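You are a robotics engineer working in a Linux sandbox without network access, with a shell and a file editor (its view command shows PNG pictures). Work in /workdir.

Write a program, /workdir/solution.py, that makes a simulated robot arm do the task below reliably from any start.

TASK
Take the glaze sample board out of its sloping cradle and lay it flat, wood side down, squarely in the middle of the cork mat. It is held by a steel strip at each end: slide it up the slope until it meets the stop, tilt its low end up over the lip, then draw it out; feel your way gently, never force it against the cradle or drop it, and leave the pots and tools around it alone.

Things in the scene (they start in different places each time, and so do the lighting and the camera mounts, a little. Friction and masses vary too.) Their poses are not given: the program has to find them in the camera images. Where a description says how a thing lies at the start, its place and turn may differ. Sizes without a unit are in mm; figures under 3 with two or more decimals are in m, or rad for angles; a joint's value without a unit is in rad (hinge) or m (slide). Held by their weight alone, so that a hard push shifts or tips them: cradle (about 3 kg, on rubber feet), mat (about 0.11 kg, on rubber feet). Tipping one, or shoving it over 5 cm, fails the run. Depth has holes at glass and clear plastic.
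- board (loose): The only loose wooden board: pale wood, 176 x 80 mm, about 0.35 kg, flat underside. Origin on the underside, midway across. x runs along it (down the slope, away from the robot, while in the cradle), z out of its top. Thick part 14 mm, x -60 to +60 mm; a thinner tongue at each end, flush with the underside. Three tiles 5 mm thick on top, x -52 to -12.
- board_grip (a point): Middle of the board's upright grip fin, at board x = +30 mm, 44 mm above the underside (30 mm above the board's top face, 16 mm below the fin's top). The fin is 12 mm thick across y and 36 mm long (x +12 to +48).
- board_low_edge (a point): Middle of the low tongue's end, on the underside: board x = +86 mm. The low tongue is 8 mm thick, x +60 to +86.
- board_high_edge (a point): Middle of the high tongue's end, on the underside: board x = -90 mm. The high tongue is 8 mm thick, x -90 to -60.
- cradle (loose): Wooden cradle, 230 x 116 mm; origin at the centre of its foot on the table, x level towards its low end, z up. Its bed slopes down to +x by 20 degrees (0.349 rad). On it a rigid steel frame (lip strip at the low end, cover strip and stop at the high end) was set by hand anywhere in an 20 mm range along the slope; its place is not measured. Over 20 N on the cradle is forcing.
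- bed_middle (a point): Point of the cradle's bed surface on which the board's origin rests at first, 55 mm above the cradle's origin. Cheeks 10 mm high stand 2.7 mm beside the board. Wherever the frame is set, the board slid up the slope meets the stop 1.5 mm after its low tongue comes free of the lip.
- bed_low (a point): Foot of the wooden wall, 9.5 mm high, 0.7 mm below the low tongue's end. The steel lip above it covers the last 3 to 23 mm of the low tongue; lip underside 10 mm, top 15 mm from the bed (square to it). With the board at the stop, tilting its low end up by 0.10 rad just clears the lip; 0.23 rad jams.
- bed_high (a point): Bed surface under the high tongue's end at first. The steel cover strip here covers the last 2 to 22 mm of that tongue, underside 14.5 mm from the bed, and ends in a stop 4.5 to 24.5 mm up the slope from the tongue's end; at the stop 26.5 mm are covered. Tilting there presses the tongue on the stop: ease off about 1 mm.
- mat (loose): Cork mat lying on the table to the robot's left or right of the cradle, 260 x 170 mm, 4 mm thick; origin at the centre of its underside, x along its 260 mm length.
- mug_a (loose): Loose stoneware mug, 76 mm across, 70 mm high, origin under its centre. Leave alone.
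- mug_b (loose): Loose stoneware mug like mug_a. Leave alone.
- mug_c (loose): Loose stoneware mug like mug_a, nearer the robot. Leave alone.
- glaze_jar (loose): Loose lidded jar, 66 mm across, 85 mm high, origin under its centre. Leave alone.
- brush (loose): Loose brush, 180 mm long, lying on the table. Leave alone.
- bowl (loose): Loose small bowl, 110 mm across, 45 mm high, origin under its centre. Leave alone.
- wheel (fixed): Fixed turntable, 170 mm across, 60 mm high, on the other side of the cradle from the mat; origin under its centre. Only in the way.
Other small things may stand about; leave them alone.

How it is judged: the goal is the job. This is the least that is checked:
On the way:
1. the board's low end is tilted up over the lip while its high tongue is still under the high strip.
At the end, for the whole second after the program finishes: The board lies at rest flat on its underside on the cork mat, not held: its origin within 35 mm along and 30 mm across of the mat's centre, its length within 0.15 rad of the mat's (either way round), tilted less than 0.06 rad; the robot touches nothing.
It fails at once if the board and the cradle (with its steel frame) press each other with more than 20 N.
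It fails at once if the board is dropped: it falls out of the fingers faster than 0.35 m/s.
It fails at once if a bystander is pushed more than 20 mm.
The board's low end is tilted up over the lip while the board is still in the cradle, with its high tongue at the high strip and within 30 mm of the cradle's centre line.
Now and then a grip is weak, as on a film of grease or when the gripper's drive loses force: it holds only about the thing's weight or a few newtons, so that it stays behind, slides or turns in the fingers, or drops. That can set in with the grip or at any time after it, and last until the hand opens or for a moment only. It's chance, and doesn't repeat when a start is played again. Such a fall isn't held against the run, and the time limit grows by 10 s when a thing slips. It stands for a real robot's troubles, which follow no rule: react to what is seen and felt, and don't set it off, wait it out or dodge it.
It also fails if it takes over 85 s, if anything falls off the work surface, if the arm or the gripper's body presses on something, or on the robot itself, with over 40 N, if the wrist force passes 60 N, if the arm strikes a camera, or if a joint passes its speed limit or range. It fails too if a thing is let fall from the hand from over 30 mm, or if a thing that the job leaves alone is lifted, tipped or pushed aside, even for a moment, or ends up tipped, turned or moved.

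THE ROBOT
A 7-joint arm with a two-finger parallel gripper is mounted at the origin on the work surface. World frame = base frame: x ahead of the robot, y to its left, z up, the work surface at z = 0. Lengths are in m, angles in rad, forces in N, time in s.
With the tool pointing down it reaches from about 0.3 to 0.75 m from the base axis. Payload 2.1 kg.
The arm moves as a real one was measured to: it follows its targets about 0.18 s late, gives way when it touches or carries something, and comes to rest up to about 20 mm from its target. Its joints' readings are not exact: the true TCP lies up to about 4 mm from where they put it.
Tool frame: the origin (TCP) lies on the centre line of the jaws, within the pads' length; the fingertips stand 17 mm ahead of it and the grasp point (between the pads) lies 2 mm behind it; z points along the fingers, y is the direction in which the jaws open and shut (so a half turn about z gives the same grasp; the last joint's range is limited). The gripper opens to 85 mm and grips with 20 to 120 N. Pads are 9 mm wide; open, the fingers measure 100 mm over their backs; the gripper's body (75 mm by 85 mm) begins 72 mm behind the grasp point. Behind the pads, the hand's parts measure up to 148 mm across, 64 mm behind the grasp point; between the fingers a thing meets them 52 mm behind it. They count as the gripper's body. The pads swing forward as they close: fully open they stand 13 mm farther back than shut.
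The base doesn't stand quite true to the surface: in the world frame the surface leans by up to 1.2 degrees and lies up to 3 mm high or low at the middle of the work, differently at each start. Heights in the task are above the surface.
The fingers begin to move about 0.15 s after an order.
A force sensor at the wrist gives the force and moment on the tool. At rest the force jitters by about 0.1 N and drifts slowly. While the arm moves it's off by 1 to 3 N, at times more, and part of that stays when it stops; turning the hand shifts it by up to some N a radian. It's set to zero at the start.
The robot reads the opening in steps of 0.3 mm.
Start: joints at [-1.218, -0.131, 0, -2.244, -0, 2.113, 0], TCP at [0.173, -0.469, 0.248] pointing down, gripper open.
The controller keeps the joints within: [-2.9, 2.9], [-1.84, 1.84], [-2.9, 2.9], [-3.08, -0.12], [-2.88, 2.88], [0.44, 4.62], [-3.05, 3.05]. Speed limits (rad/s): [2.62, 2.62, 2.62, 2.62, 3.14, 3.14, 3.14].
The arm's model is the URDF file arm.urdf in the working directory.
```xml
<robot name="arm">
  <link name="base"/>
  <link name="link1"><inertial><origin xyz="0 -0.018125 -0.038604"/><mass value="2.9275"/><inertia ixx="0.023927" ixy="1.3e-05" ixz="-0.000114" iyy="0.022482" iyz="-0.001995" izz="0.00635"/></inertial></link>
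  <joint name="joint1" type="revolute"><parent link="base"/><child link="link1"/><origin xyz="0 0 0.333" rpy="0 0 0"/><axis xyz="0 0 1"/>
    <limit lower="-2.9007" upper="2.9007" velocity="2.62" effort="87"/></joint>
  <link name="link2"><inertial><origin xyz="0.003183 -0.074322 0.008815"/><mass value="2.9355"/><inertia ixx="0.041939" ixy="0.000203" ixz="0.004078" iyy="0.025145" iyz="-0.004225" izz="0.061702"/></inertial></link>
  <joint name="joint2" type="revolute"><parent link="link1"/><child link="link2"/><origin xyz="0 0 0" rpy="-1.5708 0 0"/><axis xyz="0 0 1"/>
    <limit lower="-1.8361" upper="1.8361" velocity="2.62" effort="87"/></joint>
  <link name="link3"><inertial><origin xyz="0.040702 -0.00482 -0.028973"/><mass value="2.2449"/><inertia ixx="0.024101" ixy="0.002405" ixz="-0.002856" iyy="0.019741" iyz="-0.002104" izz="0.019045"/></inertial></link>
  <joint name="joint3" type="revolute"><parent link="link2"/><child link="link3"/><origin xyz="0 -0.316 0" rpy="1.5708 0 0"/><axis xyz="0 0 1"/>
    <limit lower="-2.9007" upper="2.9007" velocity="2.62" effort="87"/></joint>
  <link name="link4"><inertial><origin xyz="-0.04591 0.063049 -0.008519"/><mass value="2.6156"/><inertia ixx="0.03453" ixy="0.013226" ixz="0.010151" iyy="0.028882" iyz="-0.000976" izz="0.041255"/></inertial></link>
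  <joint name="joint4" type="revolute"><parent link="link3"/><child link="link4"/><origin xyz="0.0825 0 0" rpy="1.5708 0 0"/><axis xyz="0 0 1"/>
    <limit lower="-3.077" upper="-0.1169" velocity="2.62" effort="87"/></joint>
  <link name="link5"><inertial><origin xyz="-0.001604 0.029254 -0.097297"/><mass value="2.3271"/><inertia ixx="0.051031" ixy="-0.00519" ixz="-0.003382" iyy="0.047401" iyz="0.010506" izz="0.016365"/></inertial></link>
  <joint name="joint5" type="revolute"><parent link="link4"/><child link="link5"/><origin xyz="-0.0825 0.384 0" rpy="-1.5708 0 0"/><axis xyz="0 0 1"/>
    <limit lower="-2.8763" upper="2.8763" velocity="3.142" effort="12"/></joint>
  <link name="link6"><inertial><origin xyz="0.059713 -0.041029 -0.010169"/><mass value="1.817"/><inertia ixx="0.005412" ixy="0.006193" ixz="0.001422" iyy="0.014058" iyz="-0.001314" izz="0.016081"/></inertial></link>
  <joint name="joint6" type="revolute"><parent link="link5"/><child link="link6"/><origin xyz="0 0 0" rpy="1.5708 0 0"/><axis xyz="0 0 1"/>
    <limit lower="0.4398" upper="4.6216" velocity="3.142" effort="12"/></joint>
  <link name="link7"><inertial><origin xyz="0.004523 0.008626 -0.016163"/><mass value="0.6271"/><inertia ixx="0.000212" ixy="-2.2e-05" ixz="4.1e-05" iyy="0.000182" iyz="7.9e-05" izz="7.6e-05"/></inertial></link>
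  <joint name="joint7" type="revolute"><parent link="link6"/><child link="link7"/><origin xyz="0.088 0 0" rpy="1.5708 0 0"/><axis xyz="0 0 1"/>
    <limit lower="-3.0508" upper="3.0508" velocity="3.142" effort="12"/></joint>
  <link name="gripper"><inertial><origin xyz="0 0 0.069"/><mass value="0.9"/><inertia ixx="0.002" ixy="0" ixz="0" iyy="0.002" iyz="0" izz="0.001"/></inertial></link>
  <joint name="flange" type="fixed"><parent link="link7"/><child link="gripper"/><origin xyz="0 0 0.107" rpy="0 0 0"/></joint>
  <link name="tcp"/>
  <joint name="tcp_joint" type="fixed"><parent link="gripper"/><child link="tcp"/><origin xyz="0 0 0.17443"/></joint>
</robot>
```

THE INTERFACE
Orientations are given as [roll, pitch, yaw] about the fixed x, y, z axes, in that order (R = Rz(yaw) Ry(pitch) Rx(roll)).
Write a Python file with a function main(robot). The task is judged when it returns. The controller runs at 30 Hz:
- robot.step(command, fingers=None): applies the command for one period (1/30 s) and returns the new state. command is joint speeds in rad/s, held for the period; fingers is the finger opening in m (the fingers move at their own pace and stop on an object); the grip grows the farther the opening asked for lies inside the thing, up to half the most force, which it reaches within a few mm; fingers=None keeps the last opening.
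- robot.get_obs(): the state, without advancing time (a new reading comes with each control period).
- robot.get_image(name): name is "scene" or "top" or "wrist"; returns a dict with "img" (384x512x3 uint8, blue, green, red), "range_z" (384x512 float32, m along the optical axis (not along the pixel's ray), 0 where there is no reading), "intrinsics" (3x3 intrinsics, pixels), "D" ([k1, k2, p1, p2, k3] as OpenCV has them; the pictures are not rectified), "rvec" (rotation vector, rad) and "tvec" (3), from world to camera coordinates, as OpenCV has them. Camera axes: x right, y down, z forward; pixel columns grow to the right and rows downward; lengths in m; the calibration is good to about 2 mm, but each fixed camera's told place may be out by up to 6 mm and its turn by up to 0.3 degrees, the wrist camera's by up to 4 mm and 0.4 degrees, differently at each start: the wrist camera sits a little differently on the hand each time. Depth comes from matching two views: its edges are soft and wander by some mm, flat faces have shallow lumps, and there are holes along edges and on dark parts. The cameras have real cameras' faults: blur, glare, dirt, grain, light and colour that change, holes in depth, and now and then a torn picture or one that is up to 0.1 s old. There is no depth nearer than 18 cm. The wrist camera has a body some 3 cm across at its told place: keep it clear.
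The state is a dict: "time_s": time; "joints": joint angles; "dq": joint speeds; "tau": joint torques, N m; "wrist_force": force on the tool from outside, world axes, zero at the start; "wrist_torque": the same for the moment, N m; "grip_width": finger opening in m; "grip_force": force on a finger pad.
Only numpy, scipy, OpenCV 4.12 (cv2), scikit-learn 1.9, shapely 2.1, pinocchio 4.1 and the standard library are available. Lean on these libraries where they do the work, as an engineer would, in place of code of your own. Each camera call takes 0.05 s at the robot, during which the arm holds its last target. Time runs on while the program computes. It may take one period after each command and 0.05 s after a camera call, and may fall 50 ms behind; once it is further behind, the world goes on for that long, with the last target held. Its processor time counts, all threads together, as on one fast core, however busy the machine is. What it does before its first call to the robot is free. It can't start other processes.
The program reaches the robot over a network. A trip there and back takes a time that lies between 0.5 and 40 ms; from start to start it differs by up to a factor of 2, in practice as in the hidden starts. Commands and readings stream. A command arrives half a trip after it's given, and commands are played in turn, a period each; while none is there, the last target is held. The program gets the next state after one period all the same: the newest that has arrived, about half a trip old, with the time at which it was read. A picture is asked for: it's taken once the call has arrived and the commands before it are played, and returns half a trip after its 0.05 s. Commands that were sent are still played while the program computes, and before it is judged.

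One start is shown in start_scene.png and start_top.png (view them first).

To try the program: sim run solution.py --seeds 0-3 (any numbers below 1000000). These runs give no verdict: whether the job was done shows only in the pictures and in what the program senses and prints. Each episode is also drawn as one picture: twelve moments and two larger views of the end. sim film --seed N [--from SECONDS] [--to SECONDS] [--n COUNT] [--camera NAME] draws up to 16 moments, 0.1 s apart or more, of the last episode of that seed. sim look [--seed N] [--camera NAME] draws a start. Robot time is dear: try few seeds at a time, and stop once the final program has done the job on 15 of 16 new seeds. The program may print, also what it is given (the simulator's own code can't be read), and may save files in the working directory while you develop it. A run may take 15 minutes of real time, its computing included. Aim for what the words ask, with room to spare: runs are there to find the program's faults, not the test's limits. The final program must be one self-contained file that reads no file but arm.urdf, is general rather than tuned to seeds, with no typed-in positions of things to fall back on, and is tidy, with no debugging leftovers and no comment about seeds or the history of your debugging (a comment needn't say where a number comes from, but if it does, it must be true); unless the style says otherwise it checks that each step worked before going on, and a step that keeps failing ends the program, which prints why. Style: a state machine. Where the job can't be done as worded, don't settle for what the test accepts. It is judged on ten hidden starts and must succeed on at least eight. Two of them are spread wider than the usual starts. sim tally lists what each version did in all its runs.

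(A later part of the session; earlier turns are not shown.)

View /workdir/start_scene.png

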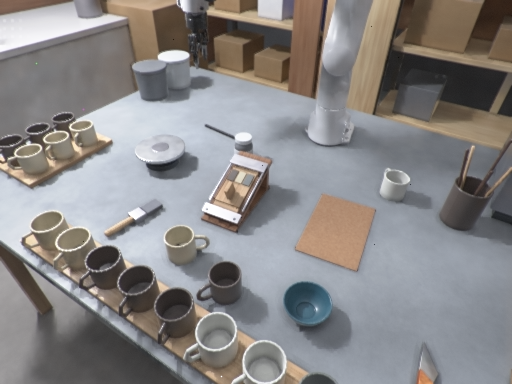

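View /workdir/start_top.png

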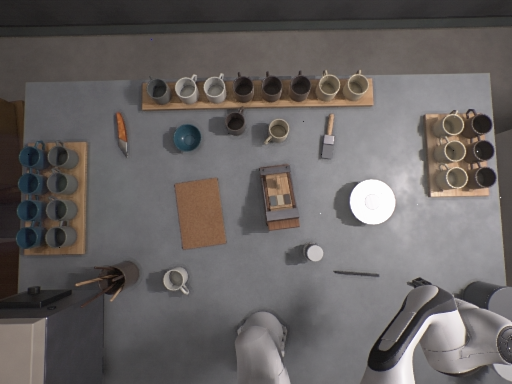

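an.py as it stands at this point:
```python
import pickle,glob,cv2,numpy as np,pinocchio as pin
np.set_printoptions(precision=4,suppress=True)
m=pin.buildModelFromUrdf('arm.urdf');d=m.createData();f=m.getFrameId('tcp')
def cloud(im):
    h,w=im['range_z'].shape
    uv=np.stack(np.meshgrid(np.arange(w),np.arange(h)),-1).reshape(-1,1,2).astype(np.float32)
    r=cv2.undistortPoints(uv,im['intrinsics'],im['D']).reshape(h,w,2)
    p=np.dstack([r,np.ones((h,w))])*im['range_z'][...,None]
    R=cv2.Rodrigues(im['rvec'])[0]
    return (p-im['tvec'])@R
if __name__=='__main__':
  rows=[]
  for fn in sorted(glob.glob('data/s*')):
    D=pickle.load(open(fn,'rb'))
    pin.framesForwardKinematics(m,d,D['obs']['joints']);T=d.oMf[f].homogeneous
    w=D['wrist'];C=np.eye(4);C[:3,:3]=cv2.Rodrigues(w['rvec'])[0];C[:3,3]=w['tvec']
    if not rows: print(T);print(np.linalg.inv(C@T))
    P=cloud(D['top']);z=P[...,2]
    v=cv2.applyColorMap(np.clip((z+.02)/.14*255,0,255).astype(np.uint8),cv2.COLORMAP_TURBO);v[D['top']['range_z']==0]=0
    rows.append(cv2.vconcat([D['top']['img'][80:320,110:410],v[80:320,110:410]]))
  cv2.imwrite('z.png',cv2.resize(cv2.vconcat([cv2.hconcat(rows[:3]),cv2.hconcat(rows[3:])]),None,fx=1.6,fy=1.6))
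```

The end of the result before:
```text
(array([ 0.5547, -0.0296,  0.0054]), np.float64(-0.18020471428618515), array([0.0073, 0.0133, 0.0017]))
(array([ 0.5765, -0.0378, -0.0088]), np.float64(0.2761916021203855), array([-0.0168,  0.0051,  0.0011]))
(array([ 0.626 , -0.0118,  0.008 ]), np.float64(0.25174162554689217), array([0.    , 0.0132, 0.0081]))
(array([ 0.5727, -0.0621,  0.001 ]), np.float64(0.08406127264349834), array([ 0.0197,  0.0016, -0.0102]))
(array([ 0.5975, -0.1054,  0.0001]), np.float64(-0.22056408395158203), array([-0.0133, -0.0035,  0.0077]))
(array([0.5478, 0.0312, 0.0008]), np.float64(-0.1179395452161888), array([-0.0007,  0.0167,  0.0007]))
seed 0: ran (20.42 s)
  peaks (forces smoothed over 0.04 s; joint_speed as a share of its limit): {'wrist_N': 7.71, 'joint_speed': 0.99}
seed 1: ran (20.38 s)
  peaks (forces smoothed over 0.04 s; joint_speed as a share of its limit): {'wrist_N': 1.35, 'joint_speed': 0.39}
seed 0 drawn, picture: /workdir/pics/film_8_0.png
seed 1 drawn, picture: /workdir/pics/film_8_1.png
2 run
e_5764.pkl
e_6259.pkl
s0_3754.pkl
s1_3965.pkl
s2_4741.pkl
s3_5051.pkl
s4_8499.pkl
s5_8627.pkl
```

View /workdir/pics/film_8_0.png

```bash
cd /workdir; python3 -c "import matplotlib; print(matplotlib.__version__)"; cat > an2.py <<'E'
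from an import *
rows=[]
for fn in sorted(glob.glob('data/e_*')):
    D=pickle.load(open(fn,'rb'));B=D['B'];Bi=np.linalg.inv(B)
    def fk(q):
        pin.framesForwardKinematics(m,d,q);return Bi@d.oMf[f].homogeneous
    print(fn)
    for i,(q,o) in enumerate(D['log']):
        if i%8: continue
        a,b=fk(q),fk(o['joints'])
        print('%.2f'%o['time_s'],(a[:3,3]*1e3).round(1),((b-a)[:3,3]*1e3).round(1),(pin.log3(b[:3,:3]@a[:3,:3].T)*1e3).round(0),((o['joints']-q)*1e3).round(1),o['wrist_force'].round(1),o['wrist_torque'].round(2),round(o['grip_width'],4))
    r=[];r2=[]
    for im,o in D['ims'][::2]:
        P=(cloud(im)-B[:3,3])@B[:3,:3];z=P[...,2]
        v=cv2.applyColorMap(np.clip((z+.02)/.09*255,0,255).astype(np.uint8),cv2.COLORMAP_TURBO);v[im['range_z']==0]=0
        r.append(im['img']);r2.append(v)
    rows+= [cv2.hconcat(r),cv2.hconcat(r2)]
cv2.imwrite('z.png',cv2.vconcat(rows))
E
python3 an2.py
```

View /workdir/z.png

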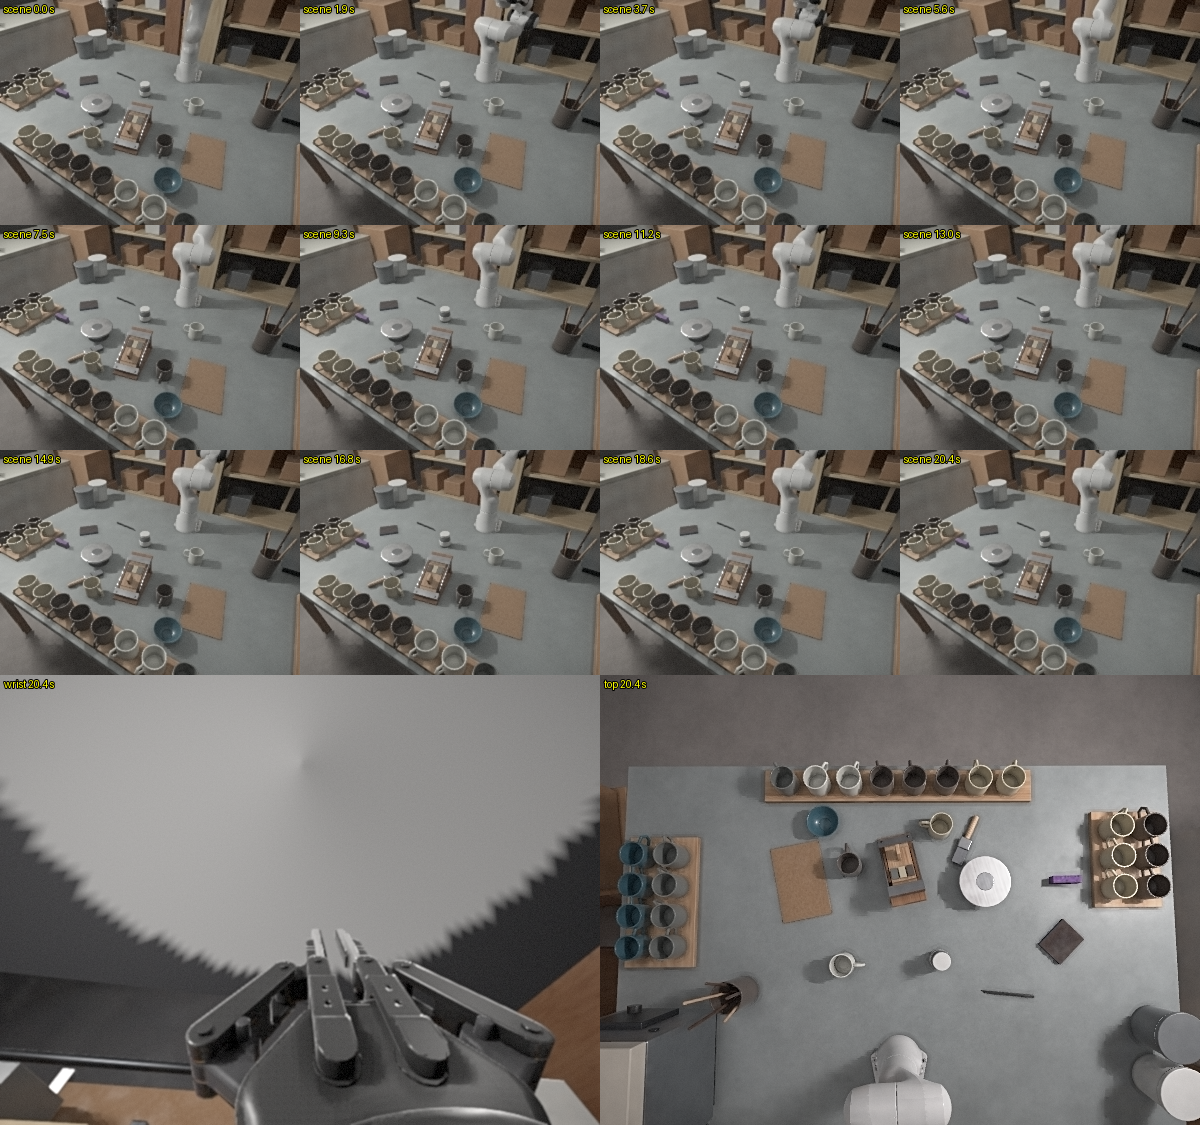

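```text
data/e_5764.pkl
0.09 [-544.6 -304.9   16.7] [ 0.2  1.2 -0.9] [2. 0. 1.] [-0.  -0.8 -0.1 -2.8 -0.  -0.5 -0. ] [ 0.1 -0.1 -0.1] [ 0.   -0.01  0.  ] 0.0854
0.36 [-536.4 -308.3   20.6] [-7.9  4.5 -4.7] [  5.  -1. -21.] [-17.6 -15.8  -0.  -22.7   1.3   9.4   3.6] [-0.1 -0.1 -0. ] [-0.02  0.02  0.  ] 0.0854
0.62 [-496.8 -321.4   38.1] [-32.6  16.7 -17.2] [  9.  -9. -95.] [ -68.8  -77.4    0.  -107.9    6.9   55.1   20. ] [-0.9  1.  -0.2] [-0.    0.09 -0.01] 0.0854
0.89 [-412.6 -334.    70.9] [-63.5  18.4 -26.4] [  16.  -28. -176.] [-121.  -143.5    0.2 -195.    18.1  102.1   42.1] [-0.6 -0.   0.1] [-0.04  0.09  0.01] 0.0854
1.16 [-287.5 -320.   111. ] [-91.2  -1.1 -29.4] [  33.  -50. -227.] [-161.8 -185.8    1.6 -253.1   29.5  130.7   54.2] [-0.8 -0.7 -1.4] [-0.13  0.    0.03] 0.0854
1.43 [-150.  -259.1  144.7] [-96.1 -34.4 -24.9] [  50.  -61. -239.] [-175.5 -197.1    4.8 -277.6   32.6  144.9   63.9] [ 4.7  2.  -1.1] [-0.15 -0.17  0.06] 0.0854
1.69 [ -38.9 -163.   161.8] [-72.9 -54.8 -15.1] [  59.  -58. -210.] [-155.6 -179.9    8.3 -265.6   30.9  139.4   68.6] [ 2.8  2.5 -0.9] [-0.05 -0.33  0.06] 0.0854
1.96 [ 26.5 -70.5 164.1] [-39.9 -46.   -7.3] [  52.  -41. -153.] [-106.8 -140.5    9.2 -220.5   25.1  114.7   65.7] [ 3.2  5.2 -1.6] [ 0.11 -0.42  0.05] 0.0854
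2.23 [ 53.9 -14.9 161.2] [-15.  -18.3  -5.5] [ 33. -20. -86.] [ -48.5  -87.9    9.1 -151.7   17.7   78.5   54.9] [ 4.3  7.5 -1.8] [ 0.24 -0.41  0.06] 0.0854
2.49 [ 59.9  -0.1 160. ] [-1.1  5.8 -6.7] [ 18.  -6. -33.] [ -6.2 -39.3   9.1 -83.1  12.6  45.8  40. ] [ 2.   7.  -1.7] [ 0.26 -0.41  0.04] 0.0854
2.76 [ 60.   0. 160.] [ 2.   7.8 -6.2] [ 14.  -6. -18.] [  0.2 -20.9   6.7 -52.4  12.2  33.   28.2] [ 1.6  5.5 -1.3] [ 0.17 -0.4   0.09] 0.0854
3.02 [ 60.   0. 160.] [ 1.8  6.7 -5. ] [ 13.  -7. -18.] [  0.2 -20.    4.8 -47.7  12.2  30.6  25.7] [ 1.7  5.5 -1.3] [ 0.19 -0.38  0.08] 0.0854
3.42 [ 60.  -0. 160.] [ 1.9  6.6 -5.1] [ 13.  -6. -18.] [  0.1 -19.5   4.8 -47.1  12.3  30.4  25.7] [ 1.7  6.  -1.3] [ 0.18 -0.37  0.08] 0.0854
3.68 [ 59.7  -0.5 152.4] [2.3 7.1 2.2] [ 13.  -6. -17.] [ 1.9  2.   4.8  7.7 12.6 -3.4 24.4] [ 1.7  5.9 -1.5] [ 0.17 -0.37  0.09] 0.0854
3.95 [ 56.   -0.8 129.8] [ 7.2  6.8 15.8] [ 14.  -0. -18.] [  6.8  62.9   2.8 142.2  14.  -82.7  20.8] [ 1.3  5.5 -1.7] [ 0.17 -0.38  0.08] 0.0854
4.22 [ 50.7  -0.1 111.9] [15.9  4.2  5.3] [ 13.   1. -17.] [  6.5  83.8   0.9 145.6  14.2 -65.9  18.2] [ 1.9  5.1 -2.1] [ 0.18 -0.41  0.07] 0.0854
4.48 [ 50.   0. 110.] [10.1  4.9 -5.7] [ 15.   6. -15.] [  3.9  50.3   0.7  65.1  14.  -24.8  17.9] [ 1.7  5.4 -1.7] [ 0.17 -0.4   0.08] 0.0854
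4.75 [ 50.   0. 110.] [ 6.2  5.7 -4.2] [ 15.   7. -15.] [  3.9  33.2   0.6  42.3  14.  -20.   17.9] [ 2.   6.  -1.3] [ 0.18 -0.39  0.08] 0.0854
5.02 [ 50.   0. 110.] [ 5.7  5.9 -4.6] [ 15.   8. -15.] [  3.9  31.2   0.6  38.4  13.9 -18.4  17.9] [ 1.9  5.6 -1.3] [ 0.19 -0.4   0.08] 0.0854
5.41 [ 50.   0. 110.] [ 5.7  6.  -4.9] [ 15.   8. -15.] [  4.   31.2   0.6  37.7  14.  -18.   17.9] [ 1.9  5.6 -1.3] [ 0.17 -0.42  0.08] 0.0808
5.67 [ 50.   0. 110.] [ 5.7  5.9 -4.8] [ 15.   8. -15.] [  3.9  31.2   0.6  37.7  14.  -18.   17.9] [ 2.   5.9 -1.1] [ 0.18 -0.4   0.09] 0.0406
5.94 [ 50.   0. 110.] [ 5.7  5.9 -4.9] [ 15.   8. -15.] [  3.9  31.2   0.6  37.7  14.  -18.   17.9] [ 1.8  5.8 -1. ] [ 0.18 -0.42  0.08] 0.0119
6.21 [ 50.   0. 110.] [ 5.7  6.  -4.9] [ 15.   8. -15.] [  4.   31.2   0.7  37.7  14.  -18.   17.9] [ 1.9  5.7 -0.9] [ 0.17 -0.42  0.08] 0.0119
6.54 [ 47.6   0.  110. ] [ 7.9  6.  -4.9] [ 15.   8. -15.] [  4.8  40.5   0.6  51.6  14.3 -22.4  18.2] [ 1.9  5.8 -1.2] [ 0.18 -0.43  0.08] 0.0119
6.81 [ 44.9   0.  110. ] [ 8.7  6.1 -4.9] [ 15.   8. -15.] [  5.5  43.2   0.4  55.6  14.2 -23.7  18.5] [ 2.2  6.  -1.5] [ 0.18 -0.42  0.08] 0.0119
7.08 [ 42.2   0.  110. ] [ 8.7  6.  -4.6] [ 15.   8. -15.] [  5.5  42.9   0.4  55.4  14.3 -23.9  18.9] [ 2.2  5.6 -1.1] [ 0.16 -0.4   0.09] 0.0119
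7.34 [ 39.6   0.  110. ] [ 8.7  6.  -4.6] [ 15.   8. -16.] [  5.5  42.6   0.4  54.7  14.3 -23.7  19.2] [ 1.7  5.7 -1.3] [ 0.19 -0.41  0.07] 0.0119
7.61 [ 36.9   0.  110. ] [ 8.8  6.  -4.6] [ 15.   8. -16.] [  5.6  42.3   0.4  54.   14.2 -23.6  19.6] [ 1.7  5.8 -1.6] [ 0.19 -0.42  0.09] 0.0119
7.88 [ 34.2   0.  110. ] [ 8.8  6.  -4.5] [ 15.   9. -16.] [  5.7  42.    0.4  53.4  14.2 -23.5  20. ] [ 2.2  5.7 -1.5] [ 0.18 -0.4   0.08] 0.0119
8.14 [ 31.5   0.  110. ] [ 8.8  6.  -4.5] [ 15.   9. -17.] [  5.7  41.8   0.4  52.8  14.2 -23.4  20.4] [ 2.3  5.7 -1. ] [ 0.18 -0.41  0.07] 0.0119
8.41 [ 28.8   0.  110. ] [ 8.8  6.  -4.5] [ 15.   9. -17.] [  5.8  41.5   0.4  52.3  14.2 -23.3  20.9] [ 2.   5.7 -1.3] [ 0.17 -0.41  0.07] 0.0119
8.68 [ 26.1   0.  110. ] [ 8.8  6.  -4.5] [ 15.   9. -18.] [  5.9  41.3   0.4  51.7  14.1 -23.1  21.3] [ 1.7  5.6 -1.5] [ 0.18 -0.4   0.08] 0.0119
8.94 [ 23.4   0.  110. ] [ 8.8  6.  -4.5] [ 15.   9. -18.] [  5.9  41.1   0.4  51.2  14.1 -23.1  21.8] [ 1.5  5.6 -1.5] [ 0.17 -0.4   0.07] 0.0119
9.21 [ 20.7   0.  110. ] [ 8.8  6.  -4.5] [ 15.  10. -19.] [  6.   40.9   0.4  50.7  14.1 -22.9  22.2] [ 1.9  5.5 -1. ] [ 0.18 -0.41  0.08] 0.0119
9.47 [ 20.   0. 110.] [ 6.9  6.  -4.4] [ 15.  10. -19.] [  5.4  33.8   0.4  40.3  13.8 -20.   22.3] [ 1.9  5.5 -1.4] [ 0.17 -0.4   0.09] 0.0119
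9.74 [ 20.   0. 110.] [ 6.2  6.2 -4.4] [ 15.  10. -19.] [  5.3  30.9   0.4  36.2  13.9 -18.7  22.4] [ 2.1  5.7 -0.8] [ 0.19 -0.41  0.08] 0.0119
10.01 [ 20.   0. 110.] [ 6.2  6.2 -4.6] [ 15.  10. -19.] [  5.3  30.9   0.4  35.6  13.9 -18.4  22.3] [ 1.8  5.7 -1.4] [ 0.19 -0.42  0.07] 0.0119
10.28 [ 20.    0.  111.8] [ 6.8  6.  -6.1] [ 14.  19. -19.] [  6.3  42.4   0.4  50.4  11.  -30.2  23.5] [ 2.1  5.3 -1.6] [ 0.18 -0.41  0.08] 0.0119
10.54 [ 20.    0.  113.6] [ 7.2  5.2 -5.9] [ 11.  20. -19.] [  6.7  44.1   0.4  53.2   8.1 -31.5  24.4] [ 1.8  5.7 -1.6] [ 0.19 -0.37  0.1 ] 0.0119
10.81 [ 20.    0.  115.4] [ 6.9  4.6 -5.5] [  9.  21. -19.] [  6.9  43.3   0.4  52.6   5.2 -31.8  24.8] [ 1.8  5.6 -1.4] [ 0.17 -0.38  0.07] 0.0119
11.07 [ 20.    0.  117.2] [ 6.8  4.  -5.6] [  6.  22. -19.] [  7.3  43.1   0.4  51.9   2.2 -31.5  25.3] [ 1.9  5.8 -1.2] [ 0.17 -0.35  0.09] 0.0119
11.34 [ 20.   0. 119.] [ 6.7  3.4 -5.6] [  4.  22. -19.] [  7.5  42.8   0.4  51.4  -0.8 -31.4  25.8] [ 1.7  5.7 -1.4] [ 0.17 -0.33  0.09] 0.0119
11.61 [ 20.    0.  120.8] [ 6.6  2.8 -5.6] [  1.  23. -18.] [  7.8  42.5   0.4  50.8  -3.8 -31.3  26.4] [ 1.6  5.6 -1.3] [ 0.16 -0.31  0.06] 0.0119
11.88 [ 20.    0.  122.6] [ 6.4  2.2 -5.6] [ -1.  24. -18.] [  8.   42.2   0.4  50.2  -6.9 -31.1  27. ] [ 1.6  5.3 -1.2] [ 0.16 -0.29  0.08] 0.0119
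12.14 [ 20.    0.  124.4] [ 6.3  1.6 -5.7] [ -4.  25. -18.] [  8.3  42.    0.4  49.6 -10.  -31.   27.7] [ 1.7  5.6 -1.2] [ 0.17 -0.27  0.08] 0.0119
12.41 [ 20.    0.  126.2] [ 6.2  1.  -5.7] [ -7.  26. -18.] [  8.5  41.7   0.4  49.  -13.2 -30.9  28.5] [ 1.4  5.4 -0.7] [ 0.16 -0.26  0.08] 0.0119
12.68 [ 20.   0. 128.] [ 6.   0.4 -5.8] [ -9.  27. -18.] [  8.8  41.4   0.4  48.5 -16.5 -30.8  29.4] [ 1.6  6.1 -0.2] [ 0.16 -0.26  0.1 ] 0.0119
12.94 [ 20.    0.  129.8] [ 5.9 -0.1 -5.8] [-12.  28. -18.] [  9.   41.2   0.4  48.  -19.8 -30.6  30.2] [ 1.8  5.9 -0.8] [ 0.15 -0.23  0.09] 0.0119
13.21 [ 20.   0. 130.] [ 5.3 -0.5 -4.5] [-14.  20. -18.] [  8.3  31.9   0.4  36.  -19.9 -19.8  29.6] [ 1.4  5.5 -0.3] [ 0.15 -0.22  0.09] 0.0119
13.47 [ 20.   0. 130.] [ 4.8 -0.3 -4.6] [-14.  19. -18.] [  8.2  29.7   0.4  32.6 -19.8 -18.2  29.5] [ 1.5  5.7 -0.6] [ 0.16 -0.22  0.09] 0.0119
13.74 [ 20.5   0.  130. ] [ 4.3 -0.3 -4.8] [-14.  20. -18.] [  8.   27.9   0.4  29.8 -19.8 -17.3  29.4] [ 1.9  5.6 -0.6] [ 0.14 -0.22  0.09] 0.0119
14.01 [ 24.6   0.  130. ] [ 0.3 -0.2 -4.8] [-13.  19. -18.] [  6.4  14.3   0.4  11.5 -19.8 -12.3  28.2] [ 1.7  5.8 -0.9] [ 0.15 -0.21  0.1 ] 0.0119
14.28 [ 28.6   0.  130. ] [-3.5 -0.1 -4.7] [-13.  18. -18.] [  4.8   0.6   0.4  -7.1 -19.4  -6.9  27.1] [ 1.7  6.  -0.8] [ 0.16 -0.22  0.1 ] 0.0119
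14.54 [ 32.7   0.  130. ] [-7.4  0.1 -4.6] [-12.  18. -18.] [  3.3 -13.4   0.4 -26.  -18.9  -1.2  25.9] [ 1.6  5.9 -0.7] [ 0.17 -0.21  0.09] 0.0119
14.81 [ 36.8   0.  130. ] [-10.7   0.2  -5.1] [-11.  17. -18.] [  1.7 -25.    0.4 -43.4 -18.5   4.9  24.8] [ 1.6  5.6 -1.1] [ 0.16 -0.21  0.09] 0.0119
15.07 [ 40.8   0.  130. ] [-10.8  -0.6  -5.6] [-11.  15. -18.] [  0.3 -27.4   0.4 -48.8 -18.1  10.4  23.6] [ 1.8  5.5 -0.7] [ 0.15 -0.21  0.09] 0.0119
15.34 [ 44.9   0.  130. ] [-9.7 -0.8 -5.8] [-12.  11. -17.] [  0.2 -27.5   0.4 -51.1 -17.9  16.2  22.6] [ 1.7  5.4 -1.4] [ 0.15 -0.2   0.08] 0.0119
15.61 [ 49.   0. 130.] [-8.6 -1.1 -5.8] [-13.   7. -17.] [  0.1 -28.1   0.4 -53.5 -17.9  22.2  21.5] [ 1.4  5.5 -1.1] [ 0.14 -0.2   0.09] 0.0119
15.88 [ 50.   0. 130.] [-4.8 -1.4 -6. ] [-14.   3. -16.] [  1.  -18.4   0.4 -41.7 -17.6  23.7  21.2] [ 1.1  5.5 -1. ] [ 0.15 -0.2   0.08] 0.0119
16.14 [ 50.   0. 130.] [-3.6 -1.6 -6.1] [-14.   3. -16.] [  1.1 -14.7   0.4 -37.  -17.6  23.7  21.3] [ 1.   5.4 -0.9] [ 0.15 -0.2   0.09] 0.0119
16.41 [ 50.   0. 130.] [-3.5 -1.7 -5.8] [-14.   2. -16.] [  1.1 -14.7   0.4 -36.5 -17.5  23.7  21.3] [ 0.9  5.4 -0.5] [ 0.14 -0.19  0.08] 0.0119
16.68 [ 50.    2.7 130. ] [-3.3 -3.9 -5.7] [-14.   2. -15.] [ -1.9 -12.1   0.4 -32.1 -17.8  22.2  17.8] [ 0.8  5.4 -0.7] [ 0.13 -0.19  0.09] 0.0119
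16.94 [ 50.    5.4 130. ] [-2.6 -4.  -5.5] [-14.   2. -12.] [ -1.8  -9.5   0.4 -27.7 -17.4  20.7  14.3] [ 1.4  5.6 -0.4] [ 0.14 -0.18  0.09] 0.0119
17.21 [ 50.    8.1 130. ] [-1.9 -4.2 -5.2] [-15.   1.  -9.] [ -1.9  -6.9   0.4 -23.5 -17.1  19.2  10.8] [ 1.3  6.2 -0.8] [ 0.15 -0.19  0.1 ] 0.0119
17.48 [ 50.   10.8 130. ] [-1.2 -4.5 -5.1] [-15.   1.  -6.] [ -2.2  -4.3   0.4 -19.4 -16.8  17.8   7.3] [ 1.7  5.7 -0.7] [ 0.13 -0.2   0.1 ] 0.0119
17.74 [ 50.   13.6 130. ] [-0.5 -4.7 -4.8] [-15.   1.  -3.] [ -2.3  -1.9   0.4 -15.4 -16.4  16.3   3.8] [ 1.5  6.3 -1. ] [ 0.15 -0.19  0.09] 0.0119
18.01 [ 50.   16.3 130. ] [ 0.1 -5.  -4.6] [-15.   0.   1.] [ -2.6   0.6   0.4 -11.3 -16.   15.    0.3] [ 1.3  5.8 -0.8] [ 0.15 -0.19  0.08] 0.0119
18.27 [ 50.  19. 130.] [ 0.8 -5.2 -4.4] [-15.   0.   4.] [ -2.8   3.    0.4  -7.4 -15.6  13.6  -3.2] [ 1.9  5.4 -0.6] [ 0.14 -0.19  0.08] 0.0119
18.54 [ 50.  20. 130.] [ 1.4 -3.9 -4.1] [-15.  -0.   7.] [ -0.8   3.9   0.4  -5.9 -15.   13.1  -4.5] [ 1.3  5.6 -0.5] [ 0.14 -0.2   0.09] 0.0119
18.81 [ 50.  20. 130.] [ 1.5 -3.5 -4.1] [-16.  -0.   7.] [ -0.1   3.9   0.4  -5.9 -14.9  13.1  -4.5] [ 1.6  5.4 -0.9] [ 0.15 -0.2   0.07] 0.0119
19.07 [ 50.  20. 130.] [ 1.5 -3.5 -4.1] [-16.  -0.   7.] [ -0.1   3.9   0.4  -5.9 -14.9  13.1  -4.5] [ 1.6  5.3 -0.8] [ 0.15 -0.2   0.08] 0.0119
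data/e_6259.pkl
0.09 [-582.9 -330.   -15.1] [ 0.2  1.1 -0.8] [2. 0. 1.] [-0.  -0.7 -0.  -2.5  0.  -0.6  0. ] [-0.1 -0.1  0.1] [ 0.   -0.   -0.01] 0.0854
0.36 [-568.9 -290.1  -41.4] [-13.  -36.5  23. ] [ 10.  -0. -19.] [-17.7  78.    0.  156.    0.9 -81.1   2.8] [-0.4 -0.2  1.4] [-0.07 -0.01 -0.01] 0.0854
0.62 [-524.5  -75.6 -178.9] [ -32.3 -200.5  114.2] [ 29.  -3. -88.] [ -71.8  375.8   -0.   703.6    5.5 -324.3   15.8] [-1.7 -0.3 -2.4] [0.05 0.08 0.01] 0.0854
0.89 [-555.8  373.1 -460. ] [  42.4 -615.7  406.1] [-321. -130. -298.] [-122.1  796.7    4.7 1762.7   14.4 -542.7   40.2] [-2.3  1.  -9.2] [ 0.96  0.58 -0.01] 0.0854
1.16 [-751.6  665.  -639.7] [ 224.1 -925.   901.7] [-1187.  -748.  -629.] [-171.  1412.7   13.7 3682.7   17.5 -745.2   53.9] [ 5.1 -6.1 -2.9] [ 0.93  0.83 -0.07] 0.0854
1.43 [-725.1  359.4 -365.2] [  18.8 -326.8  897.6] [-1929. -1907.  -744.] [ -202.4  2090.7    24.   5972.2    19.1 -1068.6    58. ] [ 6.2 -5.5 -0.1] [0.22 0.73 0.05] 0.0854
1.69 [-325.   -19.2   68.3] [-563.4  270.5  401.7] [1490. 2234.  398.] [ -197.9  2659.2    23.9  8068.9    30.3 -1833.7    56.7] [ 1.6 -3.5  1.4] [-0.3  -0.41 -0.06] 0.0854
1.96 [-62.9 -66.5 215.1] [-868.8  314.6  216. ] [1012. 2372.  177.] [ -139.1  3293.9    10.3  9607.7    27.8 -2607.5    40.4] [ 4.8 -5.4  1.8] [ 0.06 -0.22 -0.01] 0.0854
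2.23 [-34.6  -9.8 181.7] [-902.2  237.   245.4] [ 707. 2468.   62.] [  -72.4  3701.9     7.8 10448.3    23.7 -3025.6    27.6] [ 3.4 -4.   2.3] [ 0.08 -0.2   0.01] 0.0854
2.49 [-44.1   9.8 160.3] [-895.9  209.3  265.6] [ 588. 2490.   29.] [  -28.2  3806.8     7.8 10667.2    21.7 -3133.     26. ] [ 3.8 -3.8  1.7] [ 0.08 -0.18 -0.01] 0.0854
2.76 [-44.2  10.  160.1] [-896.2  207.8  265.6] [ 575. 2492.   28.] [  -18.7  3807.8     7.8 10669.3    21.5 -3134.     26. ] [ 4.3 -3.3  2.1] [ 0.06 -0.16 -0.02] 0.0854
3.02 [-44.2  10.  160.1] [-896.2  207.9  265.6] [ 575. 2492.   28.] [  -18.7  3807.9     7.8 10669.3    21.4 -3134.     26. ] [ 4.3 -3.3  2.2] [ 0.06 -0.18 -0.02] 0.0854
3.42 [-44.2   9.9 160.1] [-896.3  207.8  265.6] [ 575. 2492.   28.] [  -18.7  3807.6     7.7 10668.9    21.5 -3133.9    26. ] [ 4.4 -3.5  2.1] [ 0.07 -0.18 -0.02] 0.0854
3.69 [-20.5   5.8 159.5] [-920.3  212.1  266.7] [ 572. 2494.   25.] [  -20.7  3690.5     7.8 10495.7    22.6 -3078.6    31.1] [ 4.5 -3.6  0.7] [ 0.07 -0.2  -0.02] 0.0854
3.96 [ 24.4   0.9 137.3] [-1000.7   221.6   347.1] [ 578. 2520.   21.] [  -26.4  3452.6     7.8 10194.1    23.8 -3041.1    43.1] [ 2.9 -2.7 -0.1] [ 0.05 -0.3  -0.  ] 0.0854
4.22 [ 33.5   3.9 104.8] [-1035.7   213.3   519.4] [ 606. 2602.   32.] [  -27.5  3523.7     7.6 10238.4    25.6 -3100.9    38.9] [ 4.9 -5.   3.1] [ 0.06  0.08 -0.03] 0.0854
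4.49 [ 33.1   4.5 100.7] [-1075.2   213.9   608.1] [ 605. 2524.   36.] [  -24.9  3756.1     5.7 10570.4    23.3 -3125.1    29.6] [ 4.2 -3.2  4.1] [ 0.1  -0.12 -0.03] 0.0854
4.76 [ 33.1   4.5 100.7] [-1089.    216.4   615.8] [ 604. 2493.   35.] [  -25.   3789.1     5.1 10635.3    21.5 -3126.     28.5] [ 3.9 -3.9  2. ] [ 0.09 -0.18 -0.01] 0.0854
5.03 [ 33.1   4.5 100.7] [-1089.4   216.6   615.7] [ 604. 2492.   35.] [  -25.   3789.      5.1 10636.1    21.2 -3126.     28.3] [ 4.  -3.6  2. ] [ 0.07 -0.17 -0.02] 0.0854
5.43 [ 33.1   4.5 100.7] [-1089.4   216.6   615.7] [ 604. 2492.   35.] [  -25.   3789.      5.1 10636.1    21.2 -3126.     28.2] [ 4.  -3.6  2.2] [ 0.08 -0.17 -0.01] 0.0818
5.70 [ 33.1   4.5 100.7] [-1089.4   216.6   615.7] [ 604. 2492.   35.] [  -25.   3789.      5.1 10636.1    21.2 -3126.     28.2] [ 3.9 -3.6  2.2] [ 0.07 -0.18 -0.01] 0.042
5.97 [ 33.1   4.5 100.7] [-1089.4   216.6   615.7] [ 604. 2492.   35.] [  -25.   3789.      5.1 10636.1    21.2 -3126.     28.1] [ 4.  -3.9  2.3] [ 0.08 -0.18 -0.02] 0.0119
6.23 [ 33.1   4.5 100.7] [-1089.4   216.6   615.7] [ 604. 2492.   35.] [  -25.   3789.      5.2 10636.1    21.2 -3126.     28.1] [ 4.  -3.8  2.2] [ 0.08 -0.16 -0.02] 0.0119
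6.57 [ 41.3   1.7 106.4] [-1118.3   225.9   581.6] [ 584. 2398.   28.] [  -22.5  3896.9     4.8 10854.9    19.7 -3140.8    21.9] [ 2.1 -5.3  2. ] [ 0.1  -0.55  0.02] 0.0119
6.83 [ 41.9   0.8 108.2] [-1129.5   229.    584.7] [ 604. 2442.   34.] [  -20.8  3941.1     4.7 11003.9    17.6 -3292.7    12.1] [ 4.9 -4.1  8.9] [ 0.02  0.37 -0.06] 0.0119
7.10 [ 41.    0.3 109.3] [-1093.7   218.1   624.9] [ 619. 2529.   37.] [  -19.   4038.      4.6 11080.3    17.8 -3360.6    12.3] [ 3.9 -3.1  0.3] [ 0.05 -0.32 -0.01] 0.0119
7.37 [ 39.6   0.  110. ] [-1072.7   213.1   638.4] [ 628. 2576.   38.] [  -18.1  4097.9     4.7 11147.4    17.6 -3415.8    11.1] [ 4.7 -3.7  2.9] [ 0.1   0.   -0.03] 0.0119
7.63 [ 36.9   0.  110. ] [-1071.1   215.6   611.8] [ 620. 2544.   34.] [  -17.1  4096.5     4.7 11152.8    17.3 -3389.7     9.2] [ 3.9 -3.5  1.7] [ 0.07 -0.13 -0.03] 0.0119
7.90 [ 34.2   0.  110. ] [-1059.4   215.3   590.9] [ 619. 2550.   33.] [  -16.2  4077.3     4.6 11121.3    17.3 -3382.2     8.3] [ 4.2 -3.1  2.3] [ 0.07 -0.09 -0.03] 0.0119
8.17 [ 31.5   0.  110. ] [-1050.    215.1   576.6] [ 618. 2553.   32.] [  -15.4  4070.2     4.7 11108.2    17.2 -3379.7     7.7] [ 3.7 -3.7  2.1] [ 0.06 -0.08 -0.03] 0.0119
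8.43 [ 28.8   0.  110. ] [-1042.1   214.8   564.9] [ 618. 2555.   31.] [  -14.6  4067.      4.6 11101.6    17.4 -3377.9     7.2] [ 3.7 -4.1  2.2] [ 0.07 -0.09 -0.03] 0.0119
8.70 [ 26.1   0.  110. ] [-1035.    214.8   554.4] [ 617. 2556.   30.] [  -13.8  4064.5     4.7 11097.     17.5 -3376.7     7. ] [ 4.1 -3.9  2.2] [ 0.06 -0.09 -0.03] 0.0119
8.97 [ 23.4   0.  110. ] [-1028.4   214.6   544.9] [ 616. 2557.   30.] [  -12.9  4062.7     4.6 11093.5    17.6 -3375.8     6.8] [ 3.7 -4.5  2.5] [ 0.09 -0.1  -0.01] 0.0119
9.23 [ 20.7   0.  110. ] [-1022.1   214.6   536.2] [ 616. 2558.   29.] [  -12.2  4061.4     4.7 11090.8    17.8 -3375.1     6.7] [ 3.9 -3.7  2. ] [ 0.08 -0.12 -0.03] 0.0119
9.50 [ 20.   0. 110.] [-1018.2   214.4   528.5] [ 616. 2559.   29.] [  -12.   4048.      4.6 11069.     17.9 -3368.      6.7] [ 4.1 -3.7  1.5] [ 0.06 -0.08 -0.03] 0.0119
9.77 [ 20.   0. 110.] [-1017.5   214.4   526.8] [ 616. 2561.   29.] [  -12.   4042.5     4.6 11061.7    17.9 -3367.9     6.7] [ 3.8 -4.   2.1] [ 0.08 -0.09 -0.04] 0.0119
10.03 [ 20.  -0. 110.] [-1017.5   214.4   526.8] [ 616. 2561.   29.] [  -12.   4042.5     4.6 11061.7    17.8 -3367.8     6.6] [ 4.2 -4.1  2. ] [ 0.08 -0.08 -0.02] 0.0119
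10.30 [ 20.    0.  111.8] [-1017.7   214.7   522.2] [ 616. 2568.   32.] [  -10.9  4062.5     4.6 11091.1    15.3 -3384.9     6.5] [ 4.4 -4.1  2.6] [ 0.08 -0.08 -0.03] 0.0119
10.57 [ 20.    0.  113.6] [-1016.9   215.4   508.8] [ 614. 2568.   35.] [   -9.8  4065.4     4.6 11093.     12.8 -3382.7     6.6] [ 4.2 -4.1  2.3] [ 0.07 -0.11 -0.02] 0.0119
10.83 [ 20.    0.  115.4] [-1016.4   216.2   494.5] [ 613. 2568.   39.] [   -8.8  4063.      4.6 11090.1    10.2 -3382.6     6.8] [ 3.9 -3.9  2.2] [ 0.08 -0.12 -0.01] 0.0119
11.10 [ 20.    0.  117.2] [-1015.6   217.    481. ] [ 611. 2569.   42.] [   -7.8  4062.      4.6 11088.2     7.7 -3382.1     7.1] [ 4.  -4.4  1.9] [ 0.08 -0.16 -0.01] 0.0119
11.37 [ 20.   0. 119.] [-1015.    217.7   467.9] [ 610. 2569.   45.] [   -6.7  4061.4     4.7 11086.7     5.1 -3381.5     7.5] [ 3.6 -3.9  2.4] [ 0.08 -0.17 -0.02] 0.0119
11.63 [ 20.    0.  120.8] [-1014.4   218.3   455.1] [ 608. 2570.   48.] [   -5.7  4060.9     4.7 11085.4     2.6 -3381.      8. ] [ 3.8 -4.   3.2] [ 0.07 -0.17 -0.03] 0.0119
11.90 [ 20.    0.  122.6] [-1013.8   219.    442.5] [ 606. 2570.   51.] [   -4.7  4060.3     4.7 11084.2    -0.1 -3380.7     8.7] [ 4.8 -3.9  2.3] [ 0.07 -0.17 -0.02] 0.0119
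12.17 [ 20.    0.  124.4] [-1013.3   219.6   430.2] [ 605. 2571.   54.] [   -3.6  4059.9     4.6 11083.1    -2.6 -3380.4     9.4] [ 4.  -3.7  2. ] [ 0.08 -0.21 -0.01] 0.0119
12.43 [ 20.    0.  126.2] [-1012.7   220.2   418.1] [ 603. 2572.   58.] [   -2.6  4059.6     4.6 11082.1    -5.2 -3380.     10.3] [ 3.9 -3.3  2.6] [ 0.06 -0.23 -0.01] 0.0119
12.70 [ 20.   0. 128.] [-1012.3   220.8   406.2] [ 601. 2572.   61.] [   -1.7  4059.3     4.5 11081.3    -7.9 -3379.7    11.1] [ 4.  -3.9  2.6] [ 0.06 -0.23 -0.01] 0.0119
12.97 [ 20.    0.  129.8] [-1011.6   221.    394.6] [ 600. 2573.   65.] [   -0.6  4058.9     3.9 11080.5   -10.5 -3380.5    12.2] [ 4.2 -4.1  3.2] [ 0.08 -0.27 -0.  ] 0.0119
13.23 [ 20.   0. 130.] [-1009.    220.6   389.2] [ 600. 2578.   66.] [   -0.4  4046.7     3.5 11063.2   -10.9 -3380.2    12.3] [ 4.  -3.6  2.5] [ 0.08 -0.26 -0.02] 0.0119
13.50 [ 20.   0. 130.] [-1008.6   220.6   388.2] [ 600. 2579.   66.] [   -0.5  4043.8     3.5 11059.6   -10.9 -3380.2    12.3] [ 3.5 -3.8  2.7] [ 0.07 -0.28 -0.01] 0.0119
13.77 [ 20.5   0.  130. ] [-1009.1   220.6   388.2] [ 600. 2579.   66.] [   -0.6  4041.6     3.5 11056.4   -10.9 -3379.2    12.2] [ 3.4 -3.7  2.9] [ 0.08 -0.25 -0.01] 0.0119
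14.03 [ 24.6   0.  130. ] [-1013.2   220.5   388.2] [ 600. 2579.   66.] [   -1.8  4024.      3.4 11030.2   -11.3 -3370.6    11.5] [ 3.4 -3.6  2.8] [ 0.08 -0.27  0.  ] 0.0119
14.30 [ 28.6   0.  130. ] [-1017.8   220.4   388.2] [ 600. 2578.   67.] [   -3.   4005.8     3.  11003.9   -11.5 -3361.5    10.8] [ 3.7 -3.5  2.7] [ 0.08 -0.27 -0.01] 0.0119
14.57 [ 32.7   0.  130. ] [-1026.4   221.    391.6] [ 601. 2577.   68.] [   -4.2  3988.6     2.8 10990.9   -11.8 -3364.6    10. ] [ 3.7 -4.1  2.7] [ 0.07 -0.27 -0.  ] 0.0119
14.83 [ 36.8   0.  130. ] [-1034.4   221.2   399.2] [ 602. 2577.   68.] [   -5.4  3984.5     2.4 10987.9   -12.1 -3366.1     9.4] [ 3.5 -3.7  2.4] [ 0.08 -0.26  0.  ] 0.0119
15.10 [ 40.8   0.  130. ] [-1041.5   221.    408.1] [ 602. 2577.   69.] [   -6.6  3985.4     2.2 10986.7   -12.4 -3364.6     8.7] [ 3.8 -3.1  3. ] [ 0.07 -0.27 -0.01] 0.0119
15.37 [ 44.9   0.  130. ] [-1049.2   220.9   417.2] [ 603. 2578.   70.] [   -7.7  3984.8     1.9 10985.1   -12.6 -3364.      8.1] [ 3.9 -3.9  2.1] [ 0.08 -0.26  0.01] 0.0119
15.63 [ 49.   0. 130.] [-1057.    220.9   426.6] [ 604. 2578.   71.] [   -8.9  3983.7     1.7 10983.    -12.7 -3363.4     7.6] [ 4.6 -3.7  2.4] [ 0.08 -0.24 -0.02] 0.0119
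15.90 [ 50.   0. 130.] [-1061.8   220.8   435.8] [ 604. 2577.   72.] [   -9.2  3999.1     1.6 11006.4   -12.3 -3370.8     7.4] [ 3.9 -3.4  2.7] [ 0.08 -0.25 -0.  ] 0.0119
16.17 [ 50.   0. 130.] [-1062.3   220.7   438. ] [ 604. 2576.   72.] [   -9.2  4006.1     1.6 11014.6   -12.2 -3370.9     7.4] [ 3.9 -3.4  2.6] [ 0.05 -0.26 -0.02] 0.0119
16.43 [ 50.  -0. 130.] [-1062.4   220.7   438. ] [ 604. 2576.   72.] [   -9.2  4006.1     1.5 11014.6   -12.2 -3370.9     7.4] [ 3.7 -3.6  2.7] [ 0.07 -0.25 -0.02] 0.0119
16.70 [ 50.    2.7 130. ] [-1062.4   217.9   438. ] [ 603. 2576.   73.] [  -12.6  4009.6     1.6 11020.7   -12.6 -3373.2     4. ] [ 3.7 -3.3  2.5] [ 0.06 -0.28 -0.  ] 0.0119
16.97 [ 50.    5.4 130. ] [-1062.5   214.8   438. ] [ 602. 2576.   74.] [  -15.5  4013.      1.6 11026.6   -11.9 -3375.7     0.5] [ 3.7 -3.7  2.3] [ 0.09 -0.27 -0.01] 0.0119
17.23 [ 50.    8.1 130. ] [-1062.8   211.3   437.9] [ 596. 2578.   74.] [  -14.8  4016.3     1.6 11032.4   -12.  -3377.9    -2.9] [ 3.9 -3.8  2.8] [ 0.09 -0.25 -0.01] 0.0119
17.50 [ 50.   10.8 130. ] [-1063.    207.7   437.8] [ 589. 2579.   74.] [  -13.7  4019.6     1.5 11037.9   -12.2 -3380.2    -6.3] [ 3.7 -4.1  2.4] [ 0.1  -0.27  0.01] 0.0119
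17.77 [ 50.   13.6 130. ] [-1063.2   204.2   437.7] [ 583. 2580.   74.] [  -12.9  4022.7     1.6 11043.4   -12.3 -3382.4    -9.7] [ 3.3 -3.7  2.1] [ 0.09 -0.27  0.  ] 0.0119
18.03 [ 50.   16.3 130. ] [-1063.5   200.6   437.7] [ 577. 2581.   74.] [  -12.   4025.9     1.6 11048.7   -12.3 -3384.5   -13.1] [ 3.9 -3.5  2.8] [ 0.08 -0.26 -0.01] 0.0119
18.30 [ 50.  19. 130.] [-1063.7   197.    437.6] [ 570. 2583.   74.] [  -11.2  4028.8     1.6 11053.9   -12.4 -3386.5   -16.2] [ 4.3 -3.7  2.6] [ 0.09 -0.25 -0.  ] 0.0119
18.57 [ 50.  20. 130.] [-1063.    195.2   437.6] [ 562. 2586.   73.] [   -9.   4029.9     1.6 11054.    -12.1 -3387.3   -14.9] [ 3.9 -3.4  3.1] [ 0.1  -0.25  0.  ] 0.0119
18.83 [ 50.  20. 130.] [-1062.7   194.9   437.6] [ 561. 2587.   73.] [   -8.1  4030.      1.6 11053.3   -12.1 -3387.2   -14.4] [ 3.7 -3.3  2.7] [ 0.1  -0.26 -0.  ] 0.0119
19.10 [ 50.  20. 130.] [-1062.7   195.    437.6] [ 560. 2587.   73.] [   -8.2  4029.9     1.6 11053.3   -12.1 -3387.2   -14.2] [ 4.  -3.5  2.6] [ 0.1  -0.26 -0.02] 0.0119
Traceback (most recent call last):
  File "<string>", line 1, in <module>
    import matplotlib; print(matplotlib.__version__)
    ^^^^^^^^^^^^^^^^^
ModuleNotFoundError: No module named 'matplotlib'
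```

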